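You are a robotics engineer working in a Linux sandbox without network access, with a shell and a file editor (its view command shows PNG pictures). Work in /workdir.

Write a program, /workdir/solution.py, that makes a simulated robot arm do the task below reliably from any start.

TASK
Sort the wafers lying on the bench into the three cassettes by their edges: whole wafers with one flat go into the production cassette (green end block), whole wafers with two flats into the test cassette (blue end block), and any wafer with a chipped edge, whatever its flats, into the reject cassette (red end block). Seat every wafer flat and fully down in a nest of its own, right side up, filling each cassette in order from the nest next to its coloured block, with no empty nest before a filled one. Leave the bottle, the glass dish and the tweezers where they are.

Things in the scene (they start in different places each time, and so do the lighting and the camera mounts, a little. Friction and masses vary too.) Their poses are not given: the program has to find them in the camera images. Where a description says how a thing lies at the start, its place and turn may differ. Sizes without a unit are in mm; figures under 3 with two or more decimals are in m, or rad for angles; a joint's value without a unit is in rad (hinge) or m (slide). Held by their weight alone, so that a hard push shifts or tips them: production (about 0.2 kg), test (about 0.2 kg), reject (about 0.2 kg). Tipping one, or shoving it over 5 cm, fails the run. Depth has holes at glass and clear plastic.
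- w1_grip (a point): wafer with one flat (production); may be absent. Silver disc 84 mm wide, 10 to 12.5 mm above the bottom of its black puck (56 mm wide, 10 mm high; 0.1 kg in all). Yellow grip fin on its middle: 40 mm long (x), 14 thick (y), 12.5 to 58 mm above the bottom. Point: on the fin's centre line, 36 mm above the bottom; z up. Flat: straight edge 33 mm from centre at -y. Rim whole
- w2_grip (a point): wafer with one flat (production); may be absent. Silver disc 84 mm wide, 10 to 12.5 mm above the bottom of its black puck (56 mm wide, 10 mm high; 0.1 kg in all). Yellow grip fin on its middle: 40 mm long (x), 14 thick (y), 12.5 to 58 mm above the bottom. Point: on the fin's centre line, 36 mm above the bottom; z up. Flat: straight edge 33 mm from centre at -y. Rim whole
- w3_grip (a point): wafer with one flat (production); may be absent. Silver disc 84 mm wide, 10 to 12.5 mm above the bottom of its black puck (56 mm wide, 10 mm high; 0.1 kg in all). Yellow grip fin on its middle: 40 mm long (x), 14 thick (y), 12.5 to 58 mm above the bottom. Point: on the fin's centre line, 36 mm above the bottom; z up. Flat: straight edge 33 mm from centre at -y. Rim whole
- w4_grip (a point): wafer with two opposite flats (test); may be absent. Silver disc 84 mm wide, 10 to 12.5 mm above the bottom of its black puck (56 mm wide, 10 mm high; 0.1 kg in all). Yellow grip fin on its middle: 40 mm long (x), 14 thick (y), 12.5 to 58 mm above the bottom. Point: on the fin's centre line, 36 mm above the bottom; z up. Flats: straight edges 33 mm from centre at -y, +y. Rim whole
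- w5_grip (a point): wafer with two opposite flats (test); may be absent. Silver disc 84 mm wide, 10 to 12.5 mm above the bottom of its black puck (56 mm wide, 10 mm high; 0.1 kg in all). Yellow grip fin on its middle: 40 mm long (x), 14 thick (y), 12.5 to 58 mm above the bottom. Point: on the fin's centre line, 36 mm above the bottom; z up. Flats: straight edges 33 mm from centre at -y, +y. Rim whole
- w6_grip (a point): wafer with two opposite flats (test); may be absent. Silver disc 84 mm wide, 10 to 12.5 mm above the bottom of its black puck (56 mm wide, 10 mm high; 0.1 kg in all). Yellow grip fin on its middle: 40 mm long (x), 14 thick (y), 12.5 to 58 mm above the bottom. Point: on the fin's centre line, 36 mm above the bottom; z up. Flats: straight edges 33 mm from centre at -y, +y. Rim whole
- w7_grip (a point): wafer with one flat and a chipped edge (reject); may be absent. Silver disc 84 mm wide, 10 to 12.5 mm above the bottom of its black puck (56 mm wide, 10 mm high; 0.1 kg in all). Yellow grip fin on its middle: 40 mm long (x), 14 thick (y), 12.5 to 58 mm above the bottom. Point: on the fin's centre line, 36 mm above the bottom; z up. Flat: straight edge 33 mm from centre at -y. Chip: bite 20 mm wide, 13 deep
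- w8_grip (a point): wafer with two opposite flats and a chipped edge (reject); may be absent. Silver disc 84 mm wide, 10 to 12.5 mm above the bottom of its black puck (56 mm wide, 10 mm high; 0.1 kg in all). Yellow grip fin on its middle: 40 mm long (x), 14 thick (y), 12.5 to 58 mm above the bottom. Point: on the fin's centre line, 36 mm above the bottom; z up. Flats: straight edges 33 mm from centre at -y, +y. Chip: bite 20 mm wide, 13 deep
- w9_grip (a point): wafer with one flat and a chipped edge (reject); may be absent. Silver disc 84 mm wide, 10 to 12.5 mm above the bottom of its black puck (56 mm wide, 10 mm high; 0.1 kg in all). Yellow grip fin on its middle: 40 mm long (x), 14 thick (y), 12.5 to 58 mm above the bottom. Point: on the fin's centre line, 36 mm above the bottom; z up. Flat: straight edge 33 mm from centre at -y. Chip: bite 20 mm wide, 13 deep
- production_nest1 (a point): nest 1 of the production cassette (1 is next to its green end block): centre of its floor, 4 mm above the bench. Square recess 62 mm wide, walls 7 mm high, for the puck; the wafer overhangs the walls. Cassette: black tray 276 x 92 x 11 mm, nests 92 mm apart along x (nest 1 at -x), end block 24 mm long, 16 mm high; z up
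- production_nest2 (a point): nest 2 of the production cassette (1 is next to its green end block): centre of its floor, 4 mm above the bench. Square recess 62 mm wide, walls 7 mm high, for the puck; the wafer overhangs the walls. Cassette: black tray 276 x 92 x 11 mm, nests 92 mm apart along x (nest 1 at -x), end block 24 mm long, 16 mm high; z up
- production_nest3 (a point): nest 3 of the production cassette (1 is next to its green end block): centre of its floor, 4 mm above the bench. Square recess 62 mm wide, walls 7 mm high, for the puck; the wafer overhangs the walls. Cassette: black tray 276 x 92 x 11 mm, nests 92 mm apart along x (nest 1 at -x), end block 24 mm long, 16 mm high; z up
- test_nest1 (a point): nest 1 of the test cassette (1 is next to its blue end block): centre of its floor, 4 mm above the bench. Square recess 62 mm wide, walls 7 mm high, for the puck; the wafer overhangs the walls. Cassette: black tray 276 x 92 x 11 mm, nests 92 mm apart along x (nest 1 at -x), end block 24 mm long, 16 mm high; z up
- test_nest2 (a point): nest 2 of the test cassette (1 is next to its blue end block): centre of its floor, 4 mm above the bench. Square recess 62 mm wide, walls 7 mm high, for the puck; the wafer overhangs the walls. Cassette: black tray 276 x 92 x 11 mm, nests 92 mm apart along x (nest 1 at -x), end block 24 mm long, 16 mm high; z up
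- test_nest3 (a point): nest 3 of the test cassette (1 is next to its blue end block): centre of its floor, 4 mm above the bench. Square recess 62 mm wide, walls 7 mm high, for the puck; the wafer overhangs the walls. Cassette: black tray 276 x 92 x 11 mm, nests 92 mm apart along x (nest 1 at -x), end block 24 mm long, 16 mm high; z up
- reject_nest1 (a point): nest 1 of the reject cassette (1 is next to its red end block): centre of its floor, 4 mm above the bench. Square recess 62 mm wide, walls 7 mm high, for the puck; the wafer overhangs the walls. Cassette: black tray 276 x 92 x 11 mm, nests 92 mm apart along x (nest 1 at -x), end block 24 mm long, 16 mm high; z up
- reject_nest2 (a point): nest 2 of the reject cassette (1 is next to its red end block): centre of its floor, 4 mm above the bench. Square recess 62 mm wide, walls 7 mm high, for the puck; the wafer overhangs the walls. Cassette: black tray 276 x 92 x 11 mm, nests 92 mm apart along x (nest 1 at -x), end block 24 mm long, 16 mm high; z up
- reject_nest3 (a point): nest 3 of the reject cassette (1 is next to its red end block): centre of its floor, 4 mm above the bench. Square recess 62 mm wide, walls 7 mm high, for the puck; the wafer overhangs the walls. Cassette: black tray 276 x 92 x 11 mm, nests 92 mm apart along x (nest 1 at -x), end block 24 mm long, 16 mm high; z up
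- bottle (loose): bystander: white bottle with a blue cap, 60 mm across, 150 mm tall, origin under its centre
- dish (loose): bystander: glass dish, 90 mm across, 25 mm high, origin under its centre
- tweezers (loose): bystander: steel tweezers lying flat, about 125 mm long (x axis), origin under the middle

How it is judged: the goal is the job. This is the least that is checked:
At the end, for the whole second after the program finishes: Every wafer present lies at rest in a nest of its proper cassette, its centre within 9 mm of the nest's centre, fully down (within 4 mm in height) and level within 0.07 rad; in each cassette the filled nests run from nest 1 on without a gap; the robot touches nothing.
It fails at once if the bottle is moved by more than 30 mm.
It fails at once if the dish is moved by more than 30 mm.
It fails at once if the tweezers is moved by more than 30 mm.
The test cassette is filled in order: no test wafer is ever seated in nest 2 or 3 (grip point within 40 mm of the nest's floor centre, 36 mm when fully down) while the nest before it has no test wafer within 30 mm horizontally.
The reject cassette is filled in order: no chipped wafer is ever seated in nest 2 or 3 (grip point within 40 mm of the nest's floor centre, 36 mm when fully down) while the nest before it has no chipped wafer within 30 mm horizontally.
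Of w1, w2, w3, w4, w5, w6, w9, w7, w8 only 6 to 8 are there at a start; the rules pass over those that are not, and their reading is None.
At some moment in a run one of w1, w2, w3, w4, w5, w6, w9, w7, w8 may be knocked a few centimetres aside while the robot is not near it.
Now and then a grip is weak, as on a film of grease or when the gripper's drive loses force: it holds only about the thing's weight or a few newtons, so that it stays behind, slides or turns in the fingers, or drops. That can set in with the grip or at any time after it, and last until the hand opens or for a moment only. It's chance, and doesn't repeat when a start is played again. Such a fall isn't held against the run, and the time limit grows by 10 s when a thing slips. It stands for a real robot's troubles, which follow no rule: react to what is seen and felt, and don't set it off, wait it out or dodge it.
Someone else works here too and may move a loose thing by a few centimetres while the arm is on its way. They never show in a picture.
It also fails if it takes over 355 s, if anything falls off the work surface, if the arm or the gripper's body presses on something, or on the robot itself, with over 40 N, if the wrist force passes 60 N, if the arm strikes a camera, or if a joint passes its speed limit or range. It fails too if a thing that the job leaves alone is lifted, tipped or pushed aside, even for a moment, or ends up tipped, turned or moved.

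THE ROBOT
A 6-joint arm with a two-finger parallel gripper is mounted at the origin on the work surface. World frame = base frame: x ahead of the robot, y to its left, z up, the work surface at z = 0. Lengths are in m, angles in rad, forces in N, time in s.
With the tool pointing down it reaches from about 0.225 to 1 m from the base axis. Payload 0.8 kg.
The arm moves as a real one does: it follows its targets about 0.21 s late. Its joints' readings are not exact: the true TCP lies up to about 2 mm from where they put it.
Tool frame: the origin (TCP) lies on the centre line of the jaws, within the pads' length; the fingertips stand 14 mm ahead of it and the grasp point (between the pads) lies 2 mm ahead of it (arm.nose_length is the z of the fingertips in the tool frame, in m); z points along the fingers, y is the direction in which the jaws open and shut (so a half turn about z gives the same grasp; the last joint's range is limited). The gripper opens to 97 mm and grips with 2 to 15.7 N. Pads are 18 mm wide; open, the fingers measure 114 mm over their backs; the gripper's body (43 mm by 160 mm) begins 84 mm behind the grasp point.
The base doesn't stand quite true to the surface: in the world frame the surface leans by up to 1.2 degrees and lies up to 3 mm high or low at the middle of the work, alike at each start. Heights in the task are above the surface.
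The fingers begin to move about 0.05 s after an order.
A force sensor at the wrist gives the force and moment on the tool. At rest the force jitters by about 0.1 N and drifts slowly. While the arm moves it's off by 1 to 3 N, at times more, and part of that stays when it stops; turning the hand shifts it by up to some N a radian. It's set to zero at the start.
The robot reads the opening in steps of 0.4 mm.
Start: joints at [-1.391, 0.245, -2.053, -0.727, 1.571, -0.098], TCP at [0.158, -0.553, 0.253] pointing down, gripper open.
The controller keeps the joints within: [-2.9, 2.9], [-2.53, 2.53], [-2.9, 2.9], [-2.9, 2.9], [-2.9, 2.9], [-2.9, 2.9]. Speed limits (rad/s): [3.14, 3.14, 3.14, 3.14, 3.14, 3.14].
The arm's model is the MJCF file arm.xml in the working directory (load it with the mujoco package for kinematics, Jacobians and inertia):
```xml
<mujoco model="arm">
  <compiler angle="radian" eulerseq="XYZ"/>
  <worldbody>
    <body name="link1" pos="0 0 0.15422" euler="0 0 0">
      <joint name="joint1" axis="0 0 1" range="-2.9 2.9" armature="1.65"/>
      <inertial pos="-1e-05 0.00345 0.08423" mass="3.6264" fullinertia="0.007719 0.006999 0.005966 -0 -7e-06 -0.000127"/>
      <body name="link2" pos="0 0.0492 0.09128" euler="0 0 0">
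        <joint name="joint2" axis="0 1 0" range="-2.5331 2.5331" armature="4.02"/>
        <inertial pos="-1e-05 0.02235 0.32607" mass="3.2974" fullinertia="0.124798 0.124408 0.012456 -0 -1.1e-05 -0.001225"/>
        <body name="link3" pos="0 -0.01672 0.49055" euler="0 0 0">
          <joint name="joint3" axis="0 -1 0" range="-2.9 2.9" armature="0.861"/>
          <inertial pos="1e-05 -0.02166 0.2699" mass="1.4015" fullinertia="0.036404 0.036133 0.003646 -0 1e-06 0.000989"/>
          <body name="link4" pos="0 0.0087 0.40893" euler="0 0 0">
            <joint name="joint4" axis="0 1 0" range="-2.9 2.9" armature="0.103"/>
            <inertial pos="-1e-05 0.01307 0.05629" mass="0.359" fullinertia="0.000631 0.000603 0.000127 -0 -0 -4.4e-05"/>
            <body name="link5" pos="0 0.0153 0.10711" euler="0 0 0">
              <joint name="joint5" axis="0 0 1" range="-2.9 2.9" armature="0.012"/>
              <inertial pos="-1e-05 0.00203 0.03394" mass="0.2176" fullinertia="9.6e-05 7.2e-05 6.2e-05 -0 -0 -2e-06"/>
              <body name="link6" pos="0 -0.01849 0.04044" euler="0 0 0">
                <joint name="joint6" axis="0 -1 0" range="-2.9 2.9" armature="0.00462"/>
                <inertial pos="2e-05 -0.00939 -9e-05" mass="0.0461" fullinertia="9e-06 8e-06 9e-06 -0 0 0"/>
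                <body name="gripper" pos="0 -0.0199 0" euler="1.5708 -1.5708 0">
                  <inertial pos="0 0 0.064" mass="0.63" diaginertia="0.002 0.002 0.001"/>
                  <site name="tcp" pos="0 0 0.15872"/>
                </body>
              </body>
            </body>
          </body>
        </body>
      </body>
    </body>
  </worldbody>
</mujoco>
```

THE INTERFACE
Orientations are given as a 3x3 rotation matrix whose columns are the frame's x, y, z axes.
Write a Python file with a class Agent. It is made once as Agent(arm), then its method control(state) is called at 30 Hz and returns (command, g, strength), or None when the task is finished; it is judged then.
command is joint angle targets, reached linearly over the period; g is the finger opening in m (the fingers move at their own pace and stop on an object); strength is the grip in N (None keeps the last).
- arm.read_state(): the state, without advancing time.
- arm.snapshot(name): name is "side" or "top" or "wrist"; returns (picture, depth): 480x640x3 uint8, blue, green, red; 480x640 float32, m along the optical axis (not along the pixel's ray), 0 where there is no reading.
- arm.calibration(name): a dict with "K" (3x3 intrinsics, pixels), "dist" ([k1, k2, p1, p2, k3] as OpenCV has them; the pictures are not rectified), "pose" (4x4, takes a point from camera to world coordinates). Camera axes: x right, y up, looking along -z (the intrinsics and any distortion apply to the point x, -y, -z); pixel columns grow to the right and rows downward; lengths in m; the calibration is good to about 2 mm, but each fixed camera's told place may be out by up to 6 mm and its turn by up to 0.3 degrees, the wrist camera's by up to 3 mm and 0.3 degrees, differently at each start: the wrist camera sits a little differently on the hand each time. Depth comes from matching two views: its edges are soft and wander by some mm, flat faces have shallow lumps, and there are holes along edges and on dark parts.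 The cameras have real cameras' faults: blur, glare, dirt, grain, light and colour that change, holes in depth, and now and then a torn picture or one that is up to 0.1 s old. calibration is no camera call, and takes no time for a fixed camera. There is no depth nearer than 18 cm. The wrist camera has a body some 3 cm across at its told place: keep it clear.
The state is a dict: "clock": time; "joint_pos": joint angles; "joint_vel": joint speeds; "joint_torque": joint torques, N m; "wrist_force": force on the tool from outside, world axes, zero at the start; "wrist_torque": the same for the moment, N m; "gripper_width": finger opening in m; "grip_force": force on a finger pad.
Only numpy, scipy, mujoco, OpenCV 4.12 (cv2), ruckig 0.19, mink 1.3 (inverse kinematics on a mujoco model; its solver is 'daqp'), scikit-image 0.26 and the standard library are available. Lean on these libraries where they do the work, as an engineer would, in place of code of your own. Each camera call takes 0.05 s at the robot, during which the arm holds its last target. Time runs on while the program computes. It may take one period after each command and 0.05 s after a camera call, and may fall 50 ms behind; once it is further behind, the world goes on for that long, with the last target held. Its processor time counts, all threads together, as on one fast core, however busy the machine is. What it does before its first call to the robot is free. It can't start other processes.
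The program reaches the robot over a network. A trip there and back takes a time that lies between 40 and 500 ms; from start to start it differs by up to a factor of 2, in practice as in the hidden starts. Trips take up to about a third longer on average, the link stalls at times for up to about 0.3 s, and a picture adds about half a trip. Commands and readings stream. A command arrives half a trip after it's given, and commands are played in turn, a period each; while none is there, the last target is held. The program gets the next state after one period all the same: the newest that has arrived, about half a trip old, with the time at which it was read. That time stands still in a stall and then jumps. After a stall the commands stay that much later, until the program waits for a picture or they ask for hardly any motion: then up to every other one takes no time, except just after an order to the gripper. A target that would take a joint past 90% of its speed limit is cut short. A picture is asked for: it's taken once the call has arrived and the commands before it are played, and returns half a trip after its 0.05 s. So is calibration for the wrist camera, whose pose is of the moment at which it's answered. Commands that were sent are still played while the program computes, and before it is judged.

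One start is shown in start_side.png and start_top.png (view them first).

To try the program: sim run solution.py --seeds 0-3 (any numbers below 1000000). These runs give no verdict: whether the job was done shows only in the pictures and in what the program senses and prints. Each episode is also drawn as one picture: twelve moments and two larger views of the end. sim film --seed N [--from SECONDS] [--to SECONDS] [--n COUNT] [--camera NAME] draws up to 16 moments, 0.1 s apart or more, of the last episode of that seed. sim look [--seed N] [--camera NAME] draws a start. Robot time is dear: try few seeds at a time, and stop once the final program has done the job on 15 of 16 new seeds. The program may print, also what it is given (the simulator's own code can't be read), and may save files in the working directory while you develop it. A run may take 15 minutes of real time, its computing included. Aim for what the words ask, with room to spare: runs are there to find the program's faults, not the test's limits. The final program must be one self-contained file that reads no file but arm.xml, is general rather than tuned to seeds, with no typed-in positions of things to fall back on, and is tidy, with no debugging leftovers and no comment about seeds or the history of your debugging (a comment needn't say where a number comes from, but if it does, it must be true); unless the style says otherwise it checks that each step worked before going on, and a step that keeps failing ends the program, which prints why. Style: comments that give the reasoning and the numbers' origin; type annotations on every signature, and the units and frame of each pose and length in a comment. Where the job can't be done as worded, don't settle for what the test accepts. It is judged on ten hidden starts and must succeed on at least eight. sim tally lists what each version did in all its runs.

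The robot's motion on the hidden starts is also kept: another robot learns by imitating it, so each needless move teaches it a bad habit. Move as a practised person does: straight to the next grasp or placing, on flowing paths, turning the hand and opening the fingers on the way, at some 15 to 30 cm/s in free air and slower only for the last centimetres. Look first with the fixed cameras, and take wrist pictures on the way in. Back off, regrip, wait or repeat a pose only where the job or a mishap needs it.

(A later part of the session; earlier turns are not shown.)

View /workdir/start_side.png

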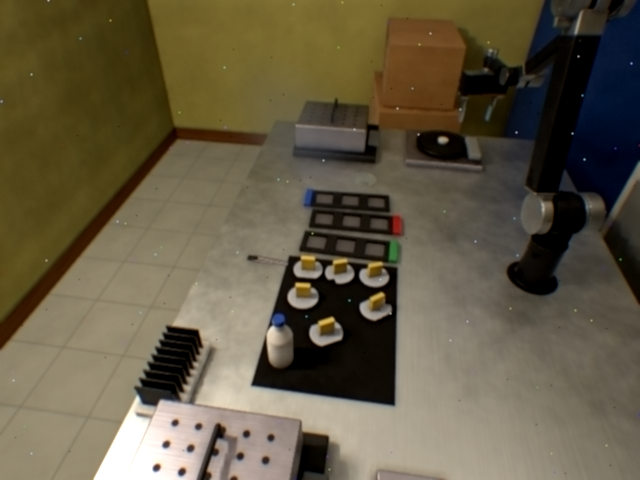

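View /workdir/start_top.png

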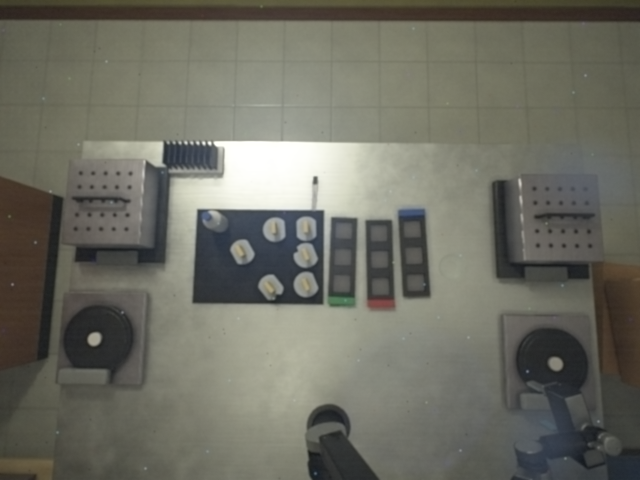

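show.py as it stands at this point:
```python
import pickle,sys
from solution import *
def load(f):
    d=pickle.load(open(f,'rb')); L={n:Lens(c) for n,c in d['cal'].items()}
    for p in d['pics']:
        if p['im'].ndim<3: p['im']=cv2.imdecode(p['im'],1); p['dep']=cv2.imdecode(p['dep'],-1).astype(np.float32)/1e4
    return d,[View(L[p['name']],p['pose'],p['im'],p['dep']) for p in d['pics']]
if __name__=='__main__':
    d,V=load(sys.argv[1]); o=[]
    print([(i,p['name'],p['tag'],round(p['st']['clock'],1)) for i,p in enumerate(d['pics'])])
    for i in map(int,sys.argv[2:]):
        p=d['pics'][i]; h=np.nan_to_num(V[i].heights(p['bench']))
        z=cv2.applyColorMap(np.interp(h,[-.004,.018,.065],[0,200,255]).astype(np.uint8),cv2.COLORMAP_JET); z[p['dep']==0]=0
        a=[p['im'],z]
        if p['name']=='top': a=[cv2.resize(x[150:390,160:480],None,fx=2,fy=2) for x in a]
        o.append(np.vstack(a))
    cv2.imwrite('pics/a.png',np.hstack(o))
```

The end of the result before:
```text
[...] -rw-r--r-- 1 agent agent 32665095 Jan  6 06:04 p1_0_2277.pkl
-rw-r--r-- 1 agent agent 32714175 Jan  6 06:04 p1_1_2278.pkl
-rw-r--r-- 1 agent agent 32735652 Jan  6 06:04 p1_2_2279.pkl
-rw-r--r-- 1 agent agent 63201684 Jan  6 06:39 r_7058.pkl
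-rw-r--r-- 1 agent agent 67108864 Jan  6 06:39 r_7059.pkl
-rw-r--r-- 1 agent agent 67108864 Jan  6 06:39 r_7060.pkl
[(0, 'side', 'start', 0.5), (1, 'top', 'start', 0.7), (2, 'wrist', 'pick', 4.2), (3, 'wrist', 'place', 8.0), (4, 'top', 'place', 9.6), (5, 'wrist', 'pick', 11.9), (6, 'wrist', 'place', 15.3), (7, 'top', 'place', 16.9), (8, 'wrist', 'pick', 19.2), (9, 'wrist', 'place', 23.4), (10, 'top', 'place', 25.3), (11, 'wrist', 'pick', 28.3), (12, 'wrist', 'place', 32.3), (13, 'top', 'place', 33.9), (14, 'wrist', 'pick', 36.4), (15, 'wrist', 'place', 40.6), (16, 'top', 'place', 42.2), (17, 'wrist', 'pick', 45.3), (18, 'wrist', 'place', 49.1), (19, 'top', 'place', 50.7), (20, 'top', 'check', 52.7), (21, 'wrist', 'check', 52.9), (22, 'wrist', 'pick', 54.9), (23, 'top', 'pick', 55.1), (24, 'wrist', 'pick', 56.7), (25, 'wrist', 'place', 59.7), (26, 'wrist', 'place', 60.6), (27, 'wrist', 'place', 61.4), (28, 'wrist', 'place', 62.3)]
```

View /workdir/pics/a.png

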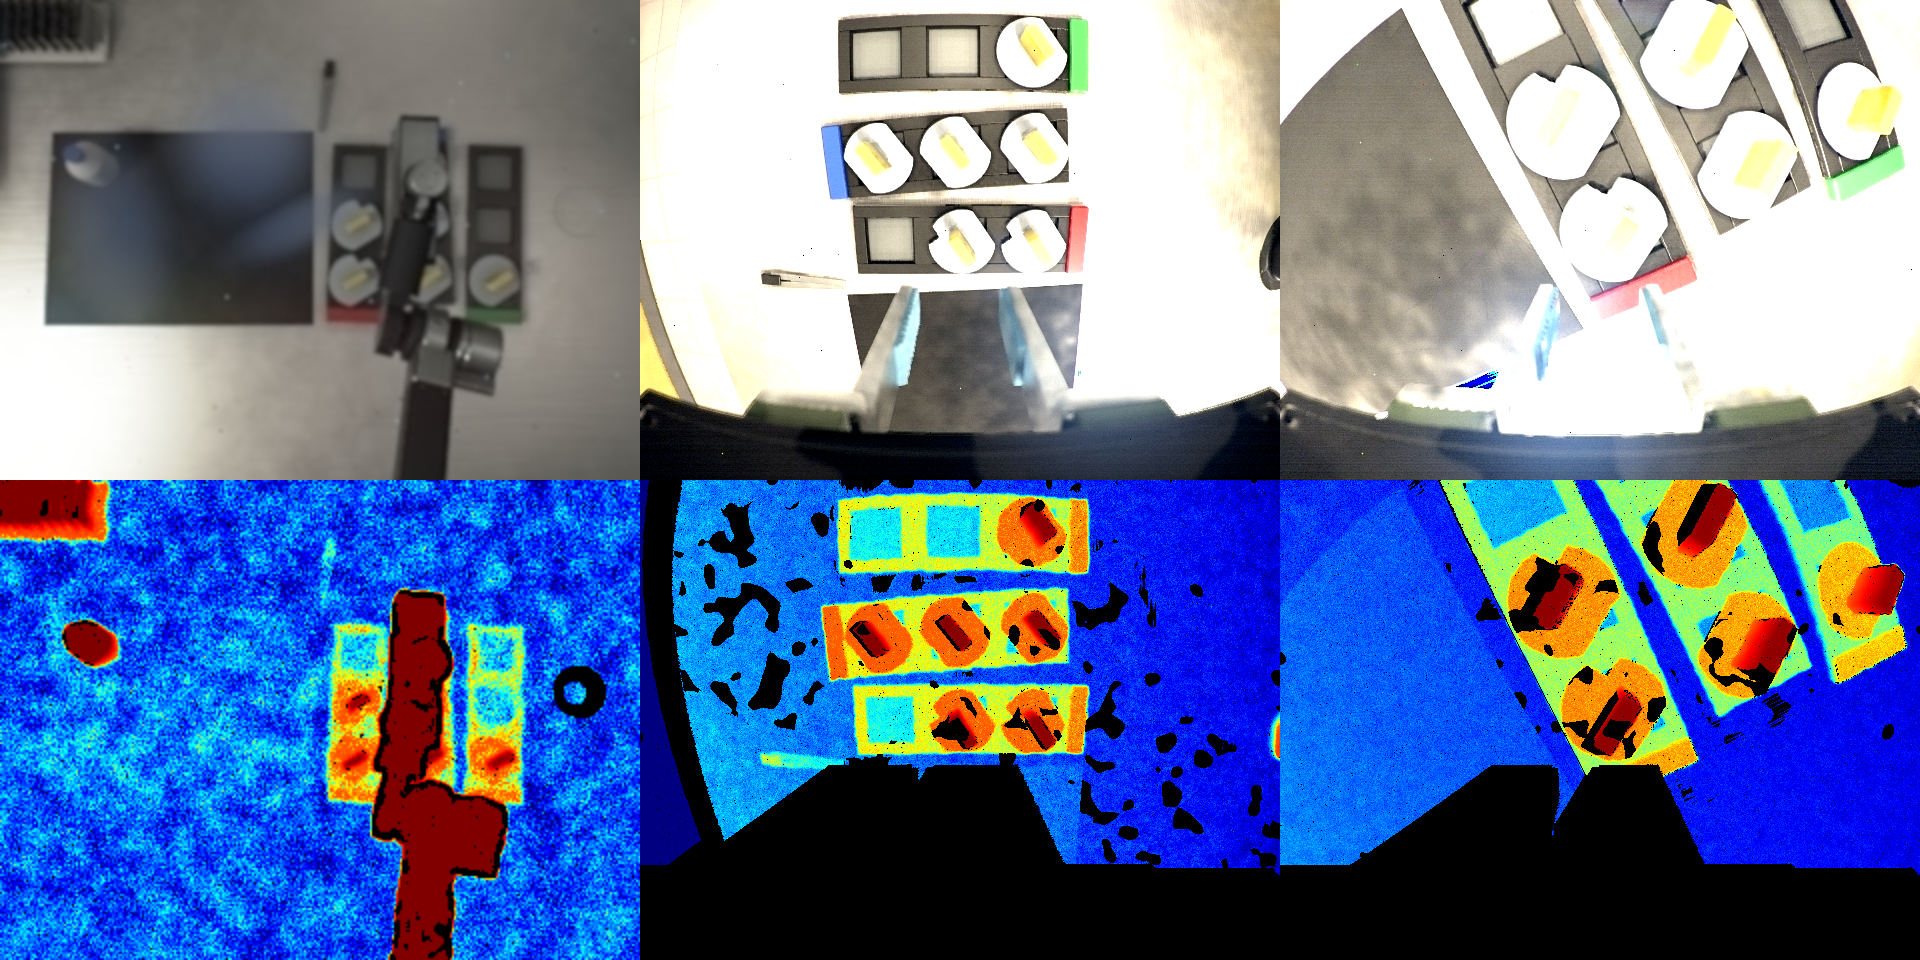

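```bash
cd /workdir; cat > an7.py <<'E'
from show import *
np.set_printoptions(precision=1,suppress=True,linewidth=200)
d,V=load(sys.argv[1]); H=Hand()
for p in d['pics']:
    if p['name']!='wrist': continue
    k=p['k']; tg=H.forward(d['log'][k-1][1])
    print(p['tag'],'dt',round(p['st']['clock']-d['log'][k-1][0]['clock'],2),'before',(p['before']-tg)[:3,3]*1e3,'after',(p['tcp']-tg)[:3,3]*1e3,'dyaw',round(1e3*(heading(p['before'])-heading(p['tcp'])),1),'later',(H.forward(d['log'][min(k+4,len(d['log'])-1)][0]['joint_pos'])-tg)[:3,3]*1e3)
a,b=d['pics'][5]['k'],d['pics'][8]['k']
for st,q,g,s in d['log'][a:b:2]: print(round(st['clock'],2),H.forward(q)[:3,3]*1e3,H.forward(st['joint_pos'])[:3,3]*1e3,st['wrist_force'],g,round(st['gripper_width']*1e3,1),round(st['grip_force'],1))
E
python an7.py data/r_7058.pkl
```

```text
pick dt 0.26 before [-1.9 -2.2  1.1] after [-0.5 -0.7  0.4] dyaw -2.4 later [-0.2 -0.4  0.2]
place dt 0.28 before [-2.   2.7 -0.5] after [-0.6  0.8 -0.1] dyaw 3.2 later [-0.3  0.3 -0.1]
pick dt 0.28 before [ 2.7 -2.6  1.4] after [ 0.5 -0.8  0.3] dyaw -1.7 later [ 0.3 -0.5  0.3]
place dt 0.29 before [-0.   1.8 -0.3] after [ 0.   0.8 -0.2] dyaw -0.8 later [ 0.   0.5 -0.2]
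pick dt 0.27 before [ 0.3 -3.3  2.1] after [ 0.  -1.   0.4] dyaw -6.4 later [ 0.  -0.4  0.2]
place dt 0.27 before [1.9 1.5 2.4] after [0.6 0.5 0.7] dyaw 5.6 later [0.3 0.3 0.3]
pick dt 0.28 before [-1.7 -3.1 -0.3] after [-0.3 -1.   0.8] dyaw -2.8 later [-0.  -0.7  1. ]
place dt 0.49 before [-0.7  0.8 -1. ] after [-0.4  0.3 -0.3] dyaw 2.0 later [-0.4  0.2 -0.2]
pick dt 0.28 before [ 1.4 -3.2  1.1] after [ 0.3 -0.9  0.1] dyaw -8.1 later [ 0.1 -0.4  0. ]
place dt 0.26 before [-3.1  2.2  0.2] after [-0.5  0.7  0.6] dyaw 2.5 later [-0.2  0.4  0.3]
pick dt 0.27 before [ 0.6 -3.3  1.2] after [ 0.1 -1.   0.3] dyaw -1.6 later [ 0.  -0.4  0.1]
place dt 0.28 before [-0.1  1.8 -1.2] after [-0.   0.8 -0.3] dyaw -1.7 later [ 0.   0.5 -0.1]
check dt 0.49 before [-0.3 -0.  -1.4] after [-0.1 -0.  -0.4] dyaw 0.9 later [-0.  -0.  -0.1]
pick dt 0.27 before [ 2.  -1.5  2.6] after [ 0.5 -0.1  0.6] dyaw -3.8 later [0.1 0.1 0. ]
pick dt 0.26 before [-1.8  3.  -1.3] after [-0.5  0.8 -0.1] dyaw 5.1 later [-0.1  0.1  0.3]
place dt 0.27 before [-0.2 -3.1 -1.7] after [ 0.  -0.7 -0.3] dyaw -0.9 later [ 0.  -0.2 -0.1]
place dt 0.26 before [-1.5  0.4  3.1] after [-1.   0.3  3.4] dyaw 0.0 later [-1.1  0.4  1.8]
place dt 0.25 before [ 0.2 -0.   0.9] after [ 0.7 -0.2  1.6] dyaw 0.0 later [ 0.9 -0.2  1.8]
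place dt 0.3 before [-0.9  0.1  2.8] after [ 0.4 -0.2  4.2] dyaw 0.1 later [-1.4  0.2  1.4]
11.63 [521.4 118.9 134.3] [524.  116.4 135.8] [-2.4 -0.7  0.9] 0.04000000000000001 40.0 0.0
11.94 [522.8 118.1 132.5] [521.7 118.4 134.7] [-1.7 -0.3 -0.1] 0.04000000000000001 40.0 0.0
12.01 [526.7 115.7 127.5] [521.6 118.5 134.6] [-1.9 -0.7 -0.4] 0.04000000000000001 40.0 0.0
12.07 [532.8 111.9 119.6] [521.5 118.7 134.6] [-1.9 -0.3 -0.2] 0.04000000000000001 40.0 0.0
12.15 [539.7 107.6 110.8] [521.6 118.7 134.7] [-1.7 -0.6 -0.2] 0.04000000000000001 40.0 0.0
12.22 [546.1 103.6 102.5] [522.  118.8 135. ] [-2.2 -0.7  0.2] 0.04000000000000001 40.0 0.0
12.28 [552.3  99.9  94.7] [522.8 119.  134.1] [-2.4  0.6  0.5] 0.04000000000000001 40.0 0.0
12.34 [557.6  96.6  87. ] [524.  117.9 129. ] [-2.6  0.7  0.6] 0.04000000000000001 40.0 0.0
12.42 [560.7  94.7  79.8] [529.3 114.6 120.8] [-3.7  1.7  0.3] 0.04000000000000001 40.0 0.0
12.47 [561.3  94.3  73.1] [534.7 111.4 113.8] [-3.4  0.8  0.9] 0.04000000000000001 40.0 0.0
12.54 [560.6  94.7  66.6] [540.7 107.7 105.8] [-1.8  1.3  0.7] 0.04000000000000001 40.0 0.0
12.6 [560.  95.  60.] [545.7 104.6  98.9] [-1.5  1.2  0.8] 0.04000000000000001 40.0 0.0
12.68 [559.9  95.1  53.4] [551.3 101.2  90.3] [-2.2 -0.9 -0.4] 0.04000000000000001 40.0 0.0
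12.74 [559.8  95.   47.5] [554.6  99.1  83. ] [-2.1 -0.9  0.7] 0.04000000000000001 40.0 0.0
12.81 [559.8  95.   43.8] [556.8  97.7  76.1] [-2.2  0.1  0.1] 0.04000000000000001 40.0 0.0
12.88 [559.8  95.   43. ] [558.1  96.8  68.5] [-2.6  0.2  0.2] 0.04000000000000001 40.0 0.0
12.95 [559.9  95.   43.6] [558.7  96.2  61.8] [-1.8 -1.   0.8] 0.04000000000000001 40.0 0.0
13.01 [559.9  95.   44.2] [558.9  95.9  56.2] [-1.5 -1.4 -0.1] 0.04000000000000001 40.0 0.0
13.08 [559.9  95.   44.3] [559.   95.6  50. ] [-0.7 -0.1  0.1] 0.0 40.0 0.0
13.15 [559.9  95.   44.3] [559.   95.3  46.4] [-1.2 -0.6 -0.4] 0.0 40.0 0.0
13.22 [559.9  95.   44.3] [559.1  95.2  44.7] [-1.9 -0.4  0.1] 0.0 40.0 0.0
13.27 [559.9  95.   44.3] [559.4  95.1  44.5] [-2.1 -0.  -0.2] 0.0 36.8 0.0
13.33 [559.9  95.   44.3] [559.8  95.1  44.6] [-1.9 -0.3 -0. ] 0.0 28.6 0.0
13.41 [559.9  95.   44.3] [560.   95.1  44.7] [-2.  -0.3 -0. ] 0.0 17.9 0.0
13.47 [559.9  95.1  45.2] [560.1  95.1  44.8] [-2.1  0.3  1.3] 0.0 13.9 15.0
13.54 [559.9  95.1  49.7] [560.1  95.1  44.8] [-2.3 -0.1  0.8] 0.0 13.9 15.0
13.62 [559.9  94.5  58.6] [560.1  95.   44.8] [-2.2 -0.   0.7] 0.0 13.9 15.0
13.68 [559.6  90.2  70.1] [560.1  95.   44.8] [-2.2 -0.   0.7] 0.0 13.9 15.0
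13.74 [558.6  79.2  80.9] [560.1  95.1  44.8] [-2.1 -0.1  0.7] 0.0 13.9 15.0
13.81 [557.   62.3  88.1] [559.9  95.   44.8] [-1.3 -0.1  1.8] 0.0 13.9 15.0
13.88 [555.1  42.9  91. ] [558.3  94.7  46.3] [-2.7  0.3 -2.6] 0.0 13.9 15.0
13.95 [553.3  23.7  90.7] [558.7  92.4  54.8] [-3.6  0.  -1.1] 0.0 13.9 15.0
14.02 [551.5   4.9  89.8] [560.4  87.   65.8] [-3.3  0.6 -0.3] 0.0 13.9 15.0
14.08 [549.7 -13.6  89.6] [562.5  77.   76.6] [-1.8  1.6  2. ] 0.0 13.9 15.0
14.14 [548.  -32.1  89.8] [562.8  64.8  83.4] [-1.3  1.7 -0.9] 0.0 13.9 15.0
14.22 [546.3 -50.6  90. ] [561.4  46.3  88.2] [-0.4 -0.2 -1.1] 0.0 13.9 15.0
14.27 [544.6 -69.   90.1] [560.   33.   89.4] [-1.5 -1.8 -1.4] 0.0 13.9 15.0
14.34 [542.8 -87.5  90.3] [557.5  12.6  89.8] [-1.4  0.3 -0.5] 0.0 13.9 15.0
14.42 [ 541.1 -105.8   90.5] [555.   -8.1  89.6] [-0.7 -0.5 -1.8] 0.0 13.9 15.0
14.47 [ 539.7 -121.6   90.6] [553.3 -24.2  89.6] [-1.4  0.4 -0.6] 0.0 13.9 15.0
14.55 [ 539.1 -130.7   90.7] [551.5 -44.6  89.8] [-0.1  0.1 -1.5] 0.0 13.9 15.0
14.61 [ 539.1 -132.5   90.7] [549.9 -60.2  90. ] [-0.9 -0.8 -0.2] 0.0 13.9 15.0
14.68 [ 539.3 -130.5   90.7] [547.7 -78.   90. ] [-1.2 -0.2 -1.3] 0.0 13.9 15.0
14.75 [ 539.5 -129.    90.7] [544.6 -97.   90. ] [-1.3 -0.9 -0.7] 0.0 13.9 15.0
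14.81 [ 539.5 -128.9   90.7] [ 542.3 -109.4   90. ] [-0.8  0.6  0.3] 0.0 13.9 15.0
14.88 [ 539.5 -128.9   90.7] [ 540.2 -119.4   90. ] [-1.4 -1.8 -2.4] 0.0 13.9 15.0
14.94 [ 539.5 -128.9   90.7] [ 539.6 -124.9   90.2] [-1.8 -1.  -1.2] 0.0 13.9 15.0
15.01 [ 539.6 -129.    90.6] [ 539.5 -127.1   90.4] [-1.5 -0.5 -1.3] 0.0 13.9 15.0
15.31 [ 540.9 -130.8   89.8] [ 539.5 -128.2   90.6] [-1.3  0.1 -1.1] 0.0 13.9 15.0
15.39 [ 544.6 -135.8   87.6] [ 539.5 -128.3   90.5] [-1.1 -0.2 -1.1] 0.0 13.9 15.0
15.44 [ 550.4 -143.8   84. ] [ 539.5 -128.5   90.6] [-1.1 -0.  -1. ] 0.0 13.9 15.0
15.52 [ 556.8 -152.6   80. ] [ 539.6 -128.7   90.6] [-1.5 -0.1 -1.1] 0.0 13.9 15.0
15.59 [ 562.2 -159.9   76.4] [ 540.3 -129.6   91.1] [-1.  -0.2 -1.2] 0.0 13.9 15.0
15.65 [ 565.2 -163.9   72.9] [ 542.1 -131.7   91.9] [-0.5 -0.7 -1.2] 0.0 13.9 15.0
15.72 [ 565.9 -164.8   69.6] [ 545.8 -136.1   91.2] [-0.8  0.5  0.3] 0.0 13.9 15.0
15.78 [ 565.2 -163.9   66.3] [ 549.8 -141.4   88.7] [-0.5  0.8 -0.8] 0.0 13.9 15.0
15.85 [ 564.7 -163.3   63.1] [ 555.4 -149.3   84. ] [-0.4  0.2 -1.5] 0.0 13.9 15.0
15.92 [ 564.7 -163.2   60.2] [ 559.7 -155.6   79.6] [ 0.4  0.2 -2.1] 0.0 13.9 15.0
15.99 [ 564.6 -163.2   58.1] [ 562.4 -160.3   74.5] [-1.3 -0.7 -0.9] 0.0 13.9 6.0
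16.05 [ 564.6 -163.3   56.4] [ 563.4 -162.    71. ] [-0.7 -0.9 -1.1] 0.0 13.9 6.0
16.12 [ 564.6 -163.3   55. ] [ 563.9 -162.8   67.2] [-0.6 -0.1 -1.5] 0.0 13.9 6.0
16.18 [ 564.6 -163.3   53.4] [ 564.  -163.    64.5] [-1.  -0.3 -0.8] 0.0 13.9 6.0
16.25 [ 564.6 -163.3   52. ] [ 564.2 -163.    61.7] [-0.7 -0.5 -1.1] 0.0 13.9 6.0
16.32 [ 564.6 -163.3   51.2] [ 564.3 -163.1   59.5] [-0.9  0.1 -1.2] 0.0 13.9 6.0
16.38 [ 564.6 -163.3   51.1] [ 564.4 -163.2   57.8] [-1.5 -0.6 -1.3] 0.0 13.9 6.0
16.4 [ 564.6 -163.3   51.2] [ 564.5 -163.2   57.2] [-1.7 -0.5 -0.9] 0.0 13.9 6.0
16.52 [ 564.6 -163.3   51.4] [ 564.6 -163.3   54.4] [-1.1  0.6 -0.9] 0.0 13.9 6.0
16.59 [ 564.6 -163.3   51.4] [ 564.6 -163.3   52.9] [-1.3 -0.1 -1.5] 0.0 13.9 6.0
16.66 [ 564.6 -163.3   51.4] [ 564.7 -163.3   52.1] [-1.2  0.2 -1. ] 0.04000000000000001 13.9 6.0
16.97 [ 564.6 -163.3   52.3] [ 564.9 -163.4   51.7] [-1.1 -0.  -0.1] 0.04000000000000001 32.5 0.0
17.02 [ 564.6 -163.2   56.8] [ 564.9 -163.4   51.7] [-1.1 -0.  -0. ] 0.04000000000000001 37.8 0.0
17.1 [ 564.7 -163.1   65.7] [ 564.9 -163.4   51.7] [-0.9  0.2  0.1] 0.04000000000000001 39.6 0.0
17.16 [ 564.8 -163.    77.4] [ 564.9 -163.4   51.7] [-1.1  0.1  0.1] 0.04000000000000001 40.0 0.0
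17.23 [ 565.  -162.6   89. ] [ 564.9 -163.4   51.7] [-1. -0.  0.] 0.04000000000000001 40.0 0.0
17.28 [ 566.1 -159.2   97.9] [ 564.5 -163.2   51.4] [-0.9  0.2  0. ] 0.04000000000000001 40.0 0.0
17.37 [ 568.9 -149.5  103.2] [ 563.  -162.6   53.9] [-1.  -0.1 -1.4] 0.04000000000000001 40.0 0.0
17.43 [ 573.3 -134.2  105.5] [ 562.6 -162.5   61.5] [-1.8 -0.2 -2.3] 0.04000000000000001 40.0 0.0
17.5 [ 578.2 -116.9  106.7] [ 563.3 -162.8   72.2] [-1.   1.  -0.3] 0.04000000000000001 40.0 0.0
17.56 [ 582.8 -100.7  108.5] [ 564.1 -163.    81.5] [-1.8  1.  -2.1] 0.04000000000000001 40.0 0.0
17.62 [587.3 -85.3 110.7] [ 565.6 -160.3   90.3] [-0.8  1.1 -1.2] 0.04000000000000001 40.0 0.0
17.7 [591.7 -69.9 112.9] [ 568.6 -151.4   97.3] [-3.8 -1.   0.2] 0.04000000000000001 40.0 0.0
17.76 [596.2 -54.5 115.1] [ 571.8 -141.   100.7] [-2.8 -0.8 -1.3] 0.04000000000000001 40.0 0.0
17.82 [600.6 -39.1 117.3] [ 575.7 -127.1  103.3] [-0.5 -0.7  0.4] 0.04000000000000001 40.0 0.0
17.88 [605.1 -23.7 119.5] [ 579.5 -114.1  105.2] [-0.8  1.2 -0.2] 0.04000000000000001 40.0 0.0
17.96 [609.5  -8.3 121.8] [584.5 -97.  107.7] [-4.   3.   2.4] 0.04000000000000001 40.0 0.0
18.02 [614.    7.1 124. ] [589.  -81.7 109.9] [-4.7 -0.8 -1.4] 0.04000000000000001 40.0 0.0
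18.08 [618.4  22.5 126.2] [593.  -68.3 111.8] [-2.1  0.4 -0.3] 0.04000000000000001 40.0 0.0
18.16 [622.9  37.9 128.4] [598.1 -51.1 114.2] [-3.9 -2.  -1.8] 0.04000000000000001 40.0 0.0
18.23 [627.3  53.1 130.6] [602.7 -35.7 116.5] [-4.2 -3.7 -0.4] 0.04000000000000001 40.0 0.0
18.28 [631.1  66.1 132.5] [606.7 -22.5 118.4] [-2.1 -1.9  0.1] 0.04000000000000001 40.0 0.0
18.36 [633.4  73.5 133.5] [611.7  -5.9 121.2] [-2.8 -2.   2.9] 0.04000000000000001 40.0 0.0
18.43 [633.9  74.7 133.7] [616.8  10.9 124.5] [-4.9 -1.4  0.7] 0.04000000000000001 40.0 0.0
18.5 [633.4  73.  133.4] [621.6  26.  127.9] [-4.3 -2.8 -1.1] 0.04000000000000001 40.0 0.0
18.55 [633.1  71.8 133.3] [625.   36.9 130.6] [-5.1 -2.1  1.6] 0.04000000000000001 40.0 0.0
18.62 [633.1  71.7 133.3] [629.6  51.  134.5] [-4.2  0.2 -1.1] 0.04000000000000001 40.0 0.0
18.7 [633.1  71.7 133.3] [632.6  60.5 136.8] [-2.4 -2.6 -0.1] 0.04000000000000001 40.0 0.0
18.76 [633.1  71.7 133.3] [633.6  64.4 137.3] [-3.1 -2.7  1. ] 0.04000000000000001 40.0 0.0
18.82 [633.1  71.7 133.3] [633.8  66.3 137.1] [-3.4 -1.5  0.2] 0.04000000000000001 40.0 0.0
18.89 [633.1  71.7 133.3] [633.6  67.8 136. ] [-2.9 -2.9  0.1] 0.04000000000000001 40.0 0.0
```

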